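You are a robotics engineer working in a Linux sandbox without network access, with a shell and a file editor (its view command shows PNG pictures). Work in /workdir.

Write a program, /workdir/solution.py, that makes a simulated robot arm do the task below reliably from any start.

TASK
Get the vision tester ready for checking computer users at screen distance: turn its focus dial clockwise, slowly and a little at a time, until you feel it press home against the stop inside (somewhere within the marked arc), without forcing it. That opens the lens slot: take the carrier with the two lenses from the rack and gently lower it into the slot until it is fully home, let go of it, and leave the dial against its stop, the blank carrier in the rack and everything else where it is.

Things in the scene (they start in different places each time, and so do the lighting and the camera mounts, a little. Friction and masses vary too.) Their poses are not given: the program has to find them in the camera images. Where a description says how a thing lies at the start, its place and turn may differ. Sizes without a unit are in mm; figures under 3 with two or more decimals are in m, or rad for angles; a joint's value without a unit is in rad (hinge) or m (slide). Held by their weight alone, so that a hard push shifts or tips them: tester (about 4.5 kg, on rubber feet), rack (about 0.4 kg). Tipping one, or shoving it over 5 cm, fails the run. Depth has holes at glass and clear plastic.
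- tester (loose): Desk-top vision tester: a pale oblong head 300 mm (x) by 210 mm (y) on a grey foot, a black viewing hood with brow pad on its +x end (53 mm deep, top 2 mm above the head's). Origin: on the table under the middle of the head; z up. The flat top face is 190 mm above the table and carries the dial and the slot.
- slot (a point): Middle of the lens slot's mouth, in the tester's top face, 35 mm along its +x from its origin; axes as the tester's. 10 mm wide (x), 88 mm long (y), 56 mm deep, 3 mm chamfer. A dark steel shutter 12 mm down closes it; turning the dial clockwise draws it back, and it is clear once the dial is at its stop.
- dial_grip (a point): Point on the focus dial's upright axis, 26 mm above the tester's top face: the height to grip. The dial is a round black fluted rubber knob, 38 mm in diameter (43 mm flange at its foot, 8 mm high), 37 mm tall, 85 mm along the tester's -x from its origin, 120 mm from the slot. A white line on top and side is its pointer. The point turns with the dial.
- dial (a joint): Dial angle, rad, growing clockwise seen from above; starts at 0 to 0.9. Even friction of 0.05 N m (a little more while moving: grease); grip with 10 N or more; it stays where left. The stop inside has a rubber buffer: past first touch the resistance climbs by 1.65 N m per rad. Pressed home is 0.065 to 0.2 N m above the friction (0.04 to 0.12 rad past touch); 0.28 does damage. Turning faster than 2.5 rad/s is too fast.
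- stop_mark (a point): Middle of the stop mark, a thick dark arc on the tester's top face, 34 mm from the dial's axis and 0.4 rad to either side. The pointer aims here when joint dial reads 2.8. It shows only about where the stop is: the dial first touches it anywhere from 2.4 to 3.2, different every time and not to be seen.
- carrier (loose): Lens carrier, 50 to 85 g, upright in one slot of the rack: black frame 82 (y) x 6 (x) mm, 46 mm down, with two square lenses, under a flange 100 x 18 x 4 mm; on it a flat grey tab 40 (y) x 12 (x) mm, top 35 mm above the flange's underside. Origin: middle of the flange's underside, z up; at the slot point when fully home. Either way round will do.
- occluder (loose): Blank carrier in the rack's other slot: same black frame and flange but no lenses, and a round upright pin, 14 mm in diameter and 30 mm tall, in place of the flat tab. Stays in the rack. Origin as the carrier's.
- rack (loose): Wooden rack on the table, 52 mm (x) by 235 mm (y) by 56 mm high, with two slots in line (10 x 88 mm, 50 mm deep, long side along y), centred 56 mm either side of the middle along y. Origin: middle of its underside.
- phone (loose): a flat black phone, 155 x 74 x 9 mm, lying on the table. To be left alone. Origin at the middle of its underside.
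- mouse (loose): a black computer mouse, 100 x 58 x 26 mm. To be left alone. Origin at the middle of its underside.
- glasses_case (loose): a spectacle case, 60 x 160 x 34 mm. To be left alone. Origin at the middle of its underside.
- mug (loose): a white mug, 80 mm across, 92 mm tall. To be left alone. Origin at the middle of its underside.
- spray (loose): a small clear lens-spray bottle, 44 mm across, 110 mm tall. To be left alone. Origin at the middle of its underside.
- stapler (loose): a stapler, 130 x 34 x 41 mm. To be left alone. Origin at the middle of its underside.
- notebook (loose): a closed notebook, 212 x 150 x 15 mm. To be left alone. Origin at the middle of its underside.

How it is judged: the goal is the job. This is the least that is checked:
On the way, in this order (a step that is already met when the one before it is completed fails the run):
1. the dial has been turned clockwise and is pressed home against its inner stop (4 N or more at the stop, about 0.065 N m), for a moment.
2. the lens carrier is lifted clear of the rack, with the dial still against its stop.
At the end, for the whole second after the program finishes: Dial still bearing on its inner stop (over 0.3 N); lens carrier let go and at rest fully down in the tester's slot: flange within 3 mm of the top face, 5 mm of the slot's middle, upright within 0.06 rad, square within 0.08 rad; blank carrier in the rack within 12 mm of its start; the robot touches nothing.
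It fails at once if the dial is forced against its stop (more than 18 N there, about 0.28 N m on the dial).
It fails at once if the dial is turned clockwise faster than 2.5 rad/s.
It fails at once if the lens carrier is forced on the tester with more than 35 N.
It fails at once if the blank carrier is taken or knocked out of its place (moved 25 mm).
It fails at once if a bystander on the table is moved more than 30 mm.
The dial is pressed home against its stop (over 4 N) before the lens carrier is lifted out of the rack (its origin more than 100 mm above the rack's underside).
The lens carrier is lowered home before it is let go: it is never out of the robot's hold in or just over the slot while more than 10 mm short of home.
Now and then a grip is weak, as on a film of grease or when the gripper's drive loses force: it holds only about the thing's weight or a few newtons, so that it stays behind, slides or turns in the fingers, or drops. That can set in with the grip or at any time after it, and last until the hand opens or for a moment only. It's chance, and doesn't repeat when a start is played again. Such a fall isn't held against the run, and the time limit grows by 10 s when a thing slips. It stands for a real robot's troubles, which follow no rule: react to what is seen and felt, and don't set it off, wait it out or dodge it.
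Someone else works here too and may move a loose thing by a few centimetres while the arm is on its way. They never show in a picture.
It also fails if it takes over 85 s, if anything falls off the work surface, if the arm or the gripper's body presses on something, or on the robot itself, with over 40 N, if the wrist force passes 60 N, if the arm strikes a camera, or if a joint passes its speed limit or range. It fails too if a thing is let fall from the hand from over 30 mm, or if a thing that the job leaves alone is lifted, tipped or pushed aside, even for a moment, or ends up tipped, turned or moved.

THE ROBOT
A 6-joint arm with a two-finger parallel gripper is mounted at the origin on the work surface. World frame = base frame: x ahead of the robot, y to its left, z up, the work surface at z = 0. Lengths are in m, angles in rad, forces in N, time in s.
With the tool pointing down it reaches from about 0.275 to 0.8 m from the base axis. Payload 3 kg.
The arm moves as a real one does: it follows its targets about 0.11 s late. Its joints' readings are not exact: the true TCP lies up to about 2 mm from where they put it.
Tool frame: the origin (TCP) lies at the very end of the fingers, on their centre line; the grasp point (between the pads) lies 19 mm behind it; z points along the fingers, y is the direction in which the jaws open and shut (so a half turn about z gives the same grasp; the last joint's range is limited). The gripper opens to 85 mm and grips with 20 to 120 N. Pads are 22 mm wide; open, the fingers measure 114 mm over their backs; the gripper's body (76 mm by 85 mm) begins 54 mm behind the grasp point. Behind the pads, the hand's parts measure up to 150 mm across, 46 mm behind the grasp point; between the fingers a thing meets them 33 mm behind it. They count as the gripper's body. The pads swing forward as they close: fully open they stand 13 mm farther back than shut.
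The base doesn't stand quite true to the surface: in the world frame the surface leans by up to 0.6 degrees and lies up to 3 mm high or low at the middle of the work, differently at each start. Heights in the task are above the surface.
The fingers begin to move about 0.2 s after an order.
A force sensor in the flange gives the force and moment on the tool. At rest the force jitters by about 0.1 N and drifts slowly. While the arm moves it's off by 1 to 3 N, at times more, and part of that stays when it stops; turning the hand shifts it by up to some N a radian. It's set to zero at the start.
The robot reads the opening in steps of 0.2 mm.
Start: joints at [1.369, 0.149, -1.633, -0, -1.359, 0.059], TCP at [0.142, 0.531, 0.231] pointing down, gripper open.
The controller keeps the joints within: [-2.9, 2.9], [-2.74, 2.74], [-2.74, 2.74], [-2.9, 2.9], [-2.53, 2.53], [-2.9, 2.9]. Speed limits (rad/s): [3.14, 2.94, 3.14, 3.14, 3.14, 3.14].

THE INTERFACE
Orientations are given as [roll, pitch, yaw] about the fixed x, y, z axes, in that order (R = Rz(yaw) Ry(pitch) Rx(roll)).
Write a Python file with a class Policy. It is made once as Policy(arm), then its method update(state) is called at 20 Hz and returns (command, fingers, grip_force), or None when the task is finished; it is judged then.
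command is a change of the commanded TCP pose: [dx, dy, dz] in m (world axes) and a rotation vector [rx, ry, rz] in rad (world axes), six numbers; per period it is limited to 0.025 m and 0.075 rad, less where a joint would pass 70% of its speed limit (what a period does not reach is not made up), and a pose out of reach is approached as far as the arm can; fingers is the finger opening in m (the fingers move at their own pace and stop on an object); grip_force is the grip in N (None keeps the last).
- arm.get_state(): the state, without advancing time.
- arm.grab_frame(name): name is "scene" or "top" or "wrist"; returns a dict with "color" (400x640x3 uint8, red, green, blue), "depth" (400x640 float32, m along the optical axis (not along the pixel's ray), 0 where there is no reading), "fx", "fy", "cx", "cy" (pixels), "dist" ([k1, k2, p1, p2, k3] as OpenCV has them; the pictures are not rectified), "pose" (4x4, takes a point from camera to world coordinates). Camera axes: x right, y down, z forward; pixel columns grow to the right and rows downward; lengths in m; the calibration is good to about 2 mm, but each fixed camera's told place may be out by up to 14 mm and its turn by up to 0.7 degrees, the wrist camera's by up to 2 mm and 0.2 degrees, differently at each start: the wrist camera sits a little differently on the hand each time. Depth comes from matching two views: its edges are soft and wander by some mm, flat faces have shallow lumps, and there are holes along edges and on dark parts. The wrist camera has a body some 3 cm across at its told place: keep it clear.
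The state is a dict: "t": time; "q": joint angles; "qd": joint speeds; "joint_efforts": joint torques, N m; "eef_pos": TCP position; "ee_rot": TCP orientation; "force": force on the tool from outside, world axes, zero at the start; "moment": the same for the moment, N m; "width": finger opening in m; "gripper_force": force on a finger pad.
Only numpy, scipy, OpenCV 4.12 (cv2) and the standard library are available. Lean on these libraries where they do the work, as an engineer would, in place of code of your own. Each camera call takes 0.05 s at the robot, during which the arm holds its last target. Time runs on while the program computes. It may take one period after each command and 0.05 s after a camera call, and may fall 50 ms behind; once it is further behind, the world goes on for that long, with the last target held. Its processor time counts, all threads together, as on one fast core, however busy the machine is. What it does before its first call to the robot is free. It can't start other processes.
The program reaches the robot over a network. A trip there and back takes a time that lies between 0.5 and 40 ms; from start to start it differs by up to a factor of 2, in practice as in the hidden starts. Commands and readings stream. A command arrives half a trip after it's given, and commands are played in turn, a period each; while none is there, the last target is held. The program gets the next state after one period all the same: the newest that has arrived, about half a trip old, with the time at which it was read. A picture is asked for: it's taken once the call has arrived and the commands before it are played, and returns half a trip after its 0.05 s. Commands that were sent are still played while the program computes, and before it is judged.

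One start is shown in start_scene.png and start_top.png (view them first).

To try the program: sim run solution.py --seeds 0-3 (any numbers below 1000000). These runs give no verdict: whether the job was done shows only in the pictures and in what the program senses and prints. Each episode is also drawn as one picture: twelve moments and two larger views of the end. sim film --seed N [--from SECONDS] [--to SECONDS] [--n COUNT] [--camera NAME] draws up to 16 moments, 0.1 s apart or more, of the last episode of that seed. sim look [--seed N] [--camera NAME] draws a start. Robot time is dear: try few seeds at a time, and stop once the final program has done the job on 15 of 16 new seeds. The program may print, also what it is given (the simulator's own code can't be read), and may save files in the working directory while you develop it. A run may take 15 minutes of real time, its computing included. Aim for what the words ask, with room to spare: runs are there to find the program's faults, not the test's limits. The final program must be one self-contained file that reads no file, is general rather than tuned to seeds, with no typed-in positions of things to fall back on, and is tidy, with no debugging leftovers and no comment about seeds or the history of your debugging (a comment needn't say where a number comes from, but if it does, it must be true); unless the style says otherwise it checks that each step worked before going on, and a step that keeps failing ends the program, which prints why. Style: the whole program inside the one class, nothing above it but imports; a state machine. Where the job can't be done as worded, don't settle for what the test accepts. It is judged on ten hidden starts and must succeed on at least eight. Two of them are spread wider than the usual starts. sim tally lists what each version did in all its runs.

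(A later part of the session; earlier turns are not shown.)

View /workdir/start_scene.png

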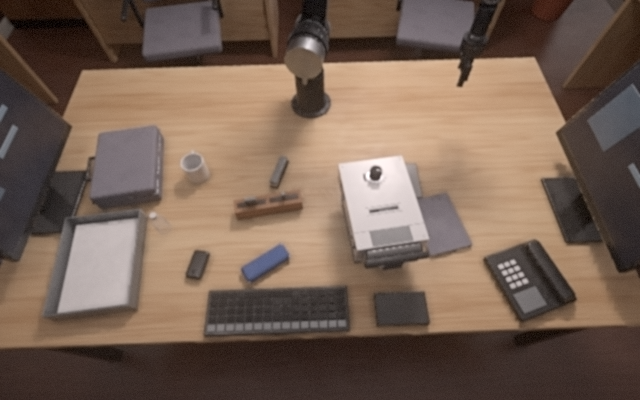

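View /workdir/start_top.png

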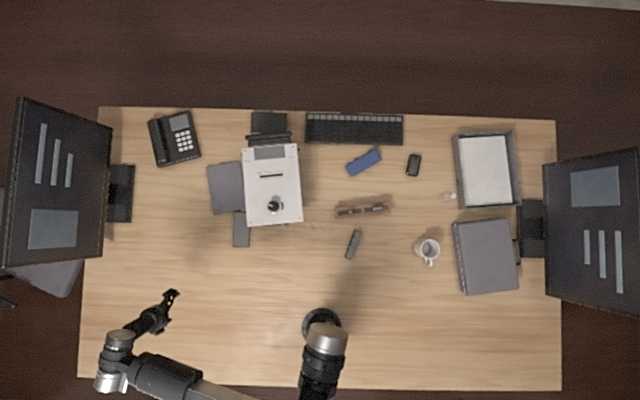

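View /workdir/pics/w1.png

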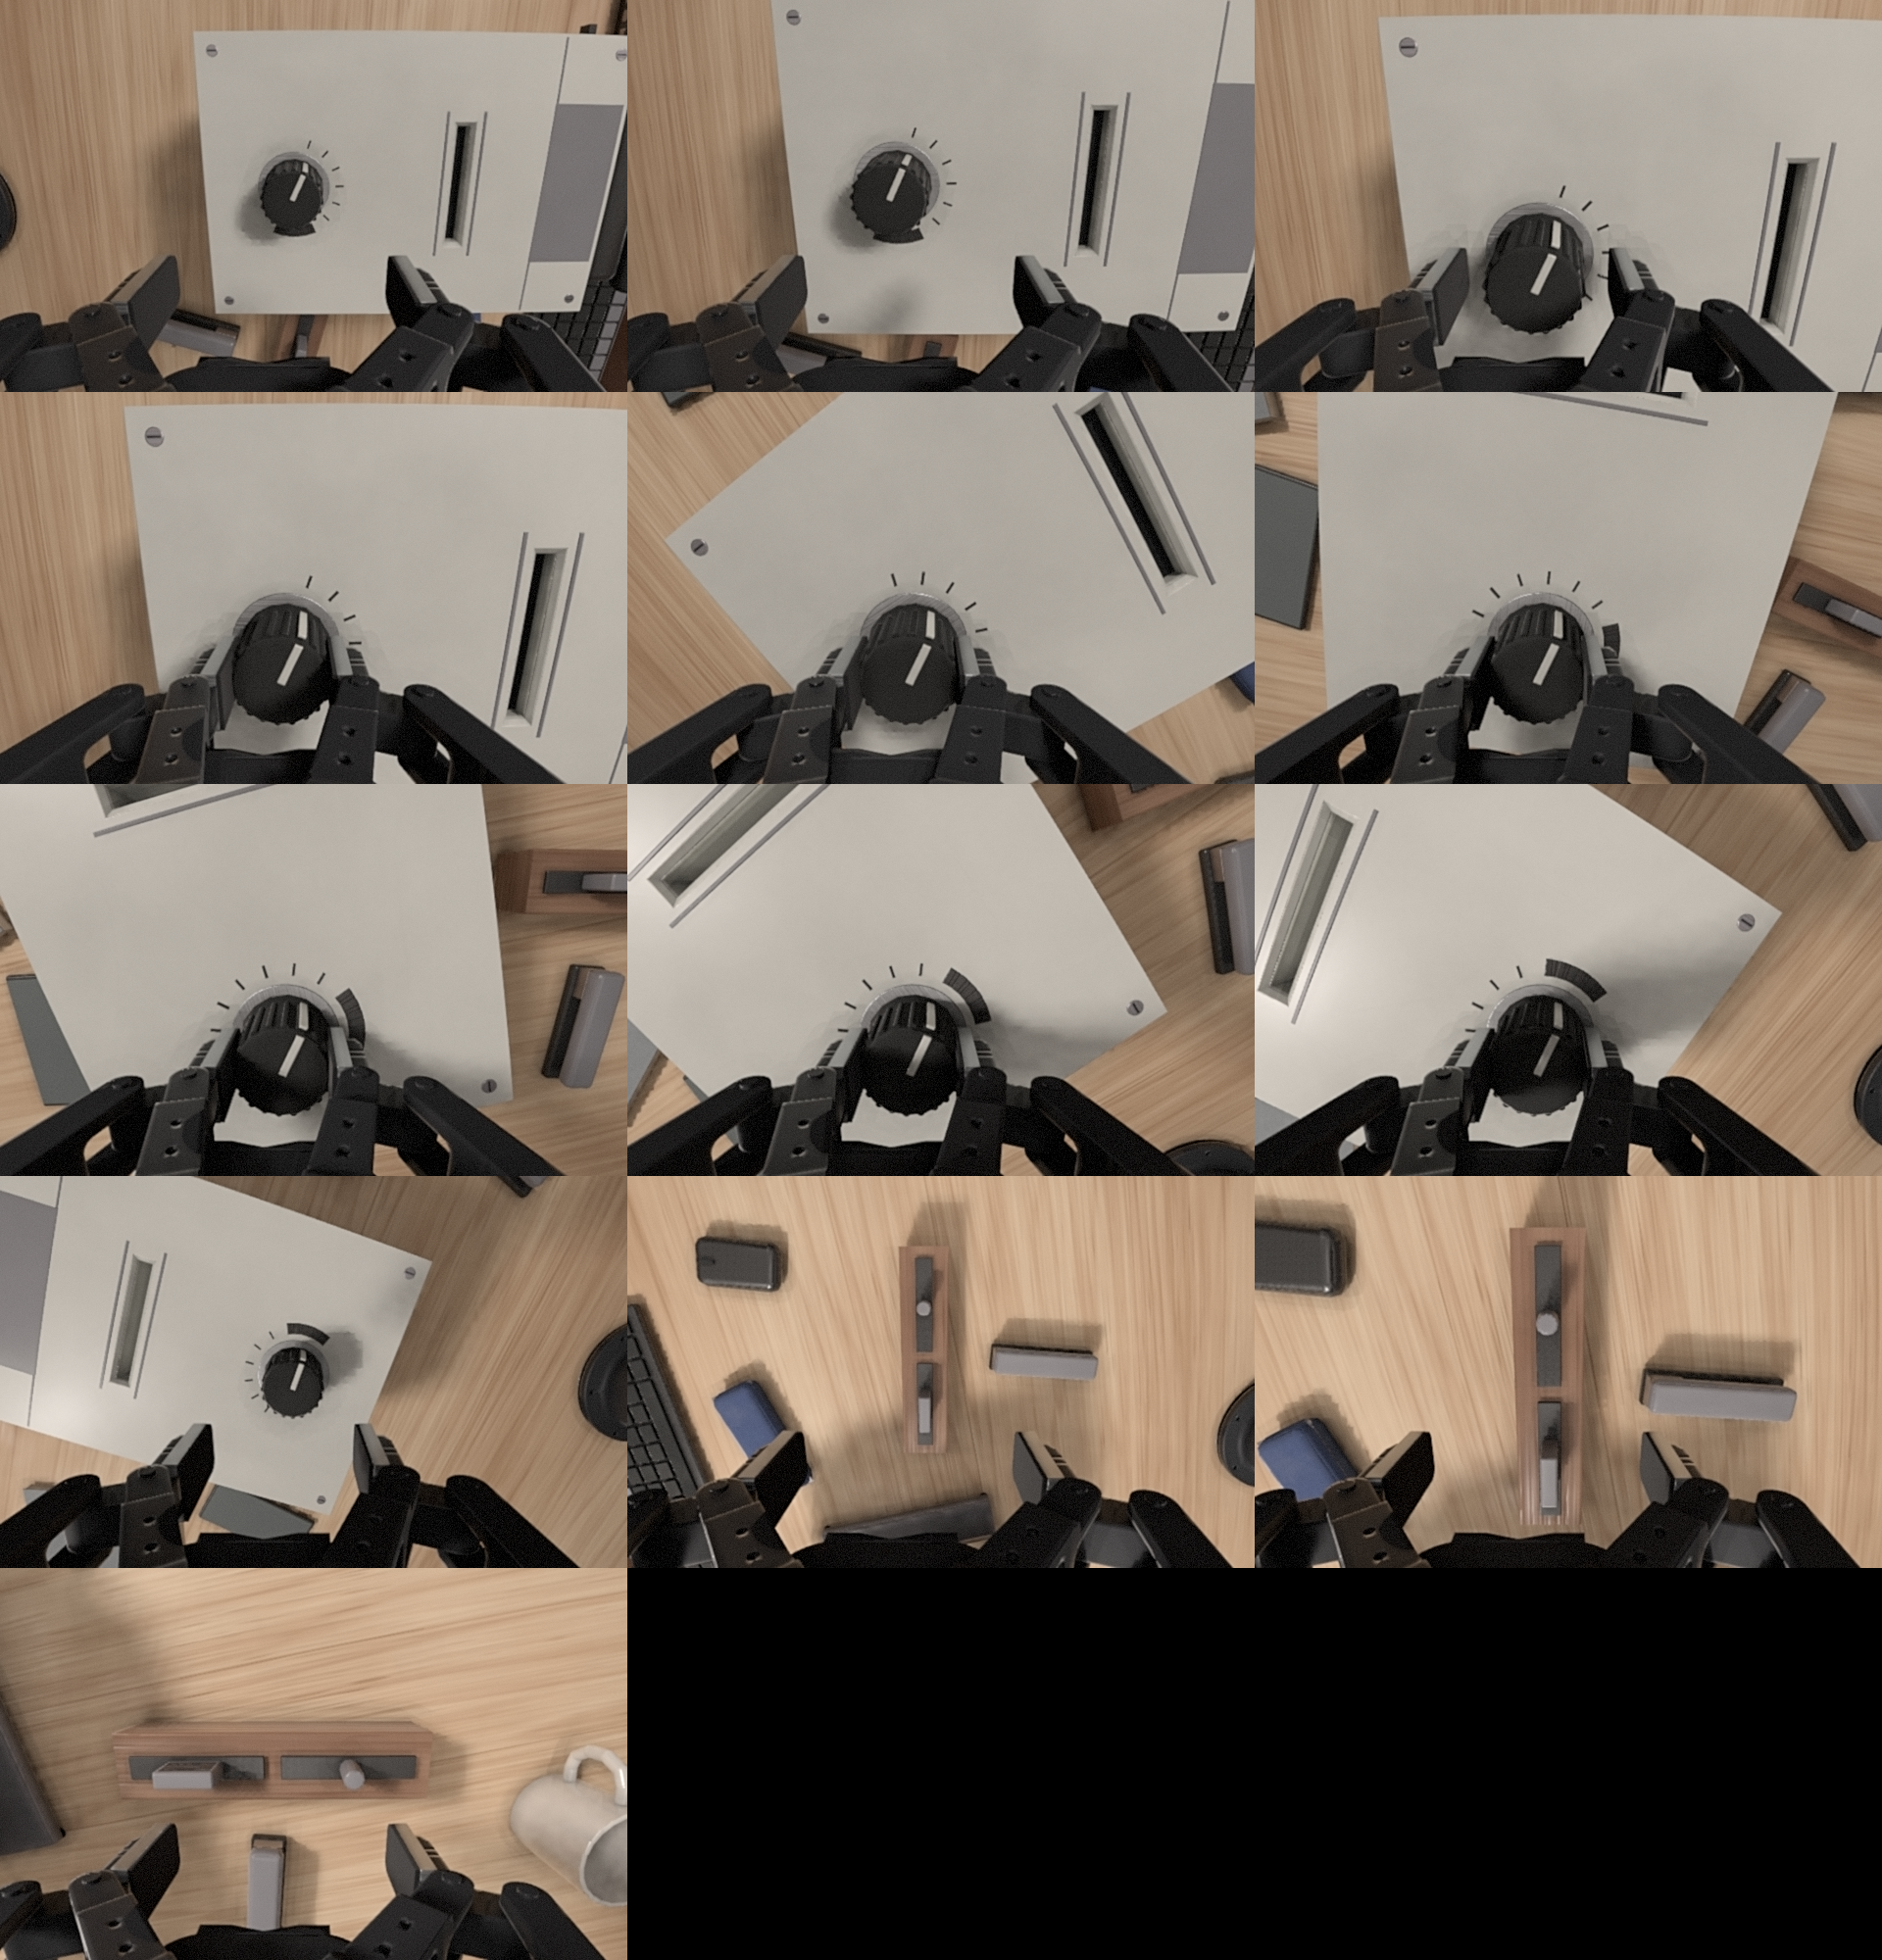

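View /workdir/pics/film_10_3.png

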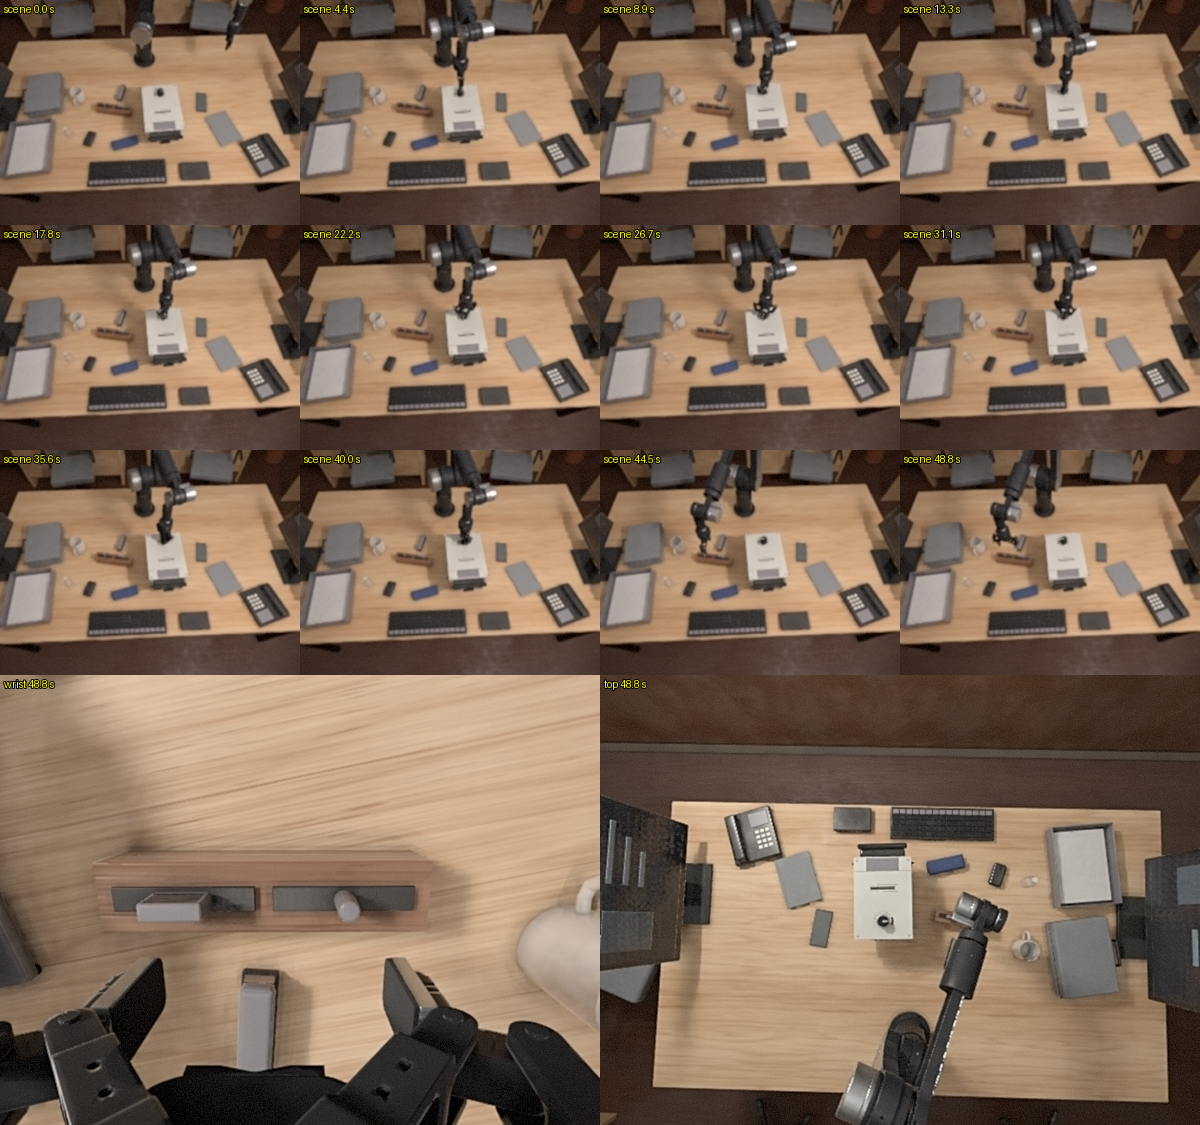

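```bash
cd /workdir; cat > dev/v2.py <<'E'
import pickle,glob,cv2,numpy as np
def K(f): return np.array([[f['fx'],0,f['cx']],[0,f['fy'],f['cy']],[0,0,1]])
def cloud(f):
    uv=np.stack(np.meshgrid(np.arange(640.),np.arange(400.)),-1).reshape(-1,1,2)
    r=cv2.undistortPoints(uv,K(f),np.array(f['dist'])).reshape(400,640,2)
    return (np.dstack([r,np.ones((400,640))])*f['depth'][...,None])@f['pose'][:3,:3].T+f['pose'][:3,3]
def ortho(f,img,c,yaw,z,hw,hh,res=.0005):
    u,v=np.meshgrid(np.arange(-hw,hw,res),-np.arange(-hh,hh,res))
    P=np.stack([c[0]+u*np.cos(yaw)-v*np.sin(yaw),c[1]+u*np.sin(yaw)+v*np.cos(yaw),z+0*u],-1)
    Q=(P-f['pose'][:3,3])@f['pose'][:3,:3]; x=Q[...,0]/Q[...,2]; y=Q[...,1]/Q[...,2]; k=1+f['dist'][0]*(x*x+y*y)
    return cv2.remap(img,(f['fx']*x*k+f['cx']).astype('f4'),(f['fy']*y*k+f['cy']).astype('f4'),1)
fs=sorted(glob.glob('data/p1_*')); out=[]
for fn,d,z,ty in((fs[0],(.4767,.1117),.1906,1.786-np.pi/2),(fs[1],(.4515,.1075),.189,1.608-np.pi/2)):
    log,fr=pickle.load(open(fn,'rb')); F={t:f for t,f,s in fr}
    row=[]
    for t in('tester1','after'):
        c=np.array(d)+.085*np.array([np.cos(ty),np.sin(ty)])
        row.append(ortho(F[t],F[t]['color'][...,::-1].copy(),c,ty,z,.18,.12))
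        P=cloud(F[t]); m=(F[t]['depth']>0)&(abs(P[...,2]-z)<.004); Q=P[m]
        cf=np.linalg.lstsq(np.c_[Q[:,:2]-c,np.ones(len(Q))],Q[:,2],rcond=None); print(cf[0],np.sqrt(cf[1]/len(Q)))
    out.append(np.hstack(row))
cv2.imwrite('pics/o.png',np.vstack(out))
rows=[]
for t,lo,hi in(('rack0',.04,.1),('rack1',.04,.1),('grip',.18,.24)):
    f=F[t]; P=cloud(f); im=cv2.applyColorMap(np.clip((P[...,2]-lo)/(hi-lo)*255,0,255).astype(np.uint8),cv2.COLORMAP_TURBO); im[f['depth']==0]=255
    hsv=cv2.cvtColor(cv2.GaussianBlur(f['color'],(0,0),1),cv2.COLOR_RGB2HSV)
    rows.append(np.hstack([im,cv2.cvtColor(cv2.multiply(hsv[...,1],1.5),cv2.COLOR_GRAY2BGR)]))
cv2.imwrite('pics/d.png',np.vstack(rows))
E
python3 dev/v2.py
```

View /workdir/pics/o.png

View /workdir/pics/d.png

```text
[-1.11229937e-02 -1.91462340e-05  1.90512483e-01] [0.00070438]
[-0.01016323  0.00373273  0.19062803] [0.00074844]
[0.00611359 0.0035609  0.18907912] [0.0007281]
[0.00909146 0.00730235 0.18924194] [0.00075942]
```

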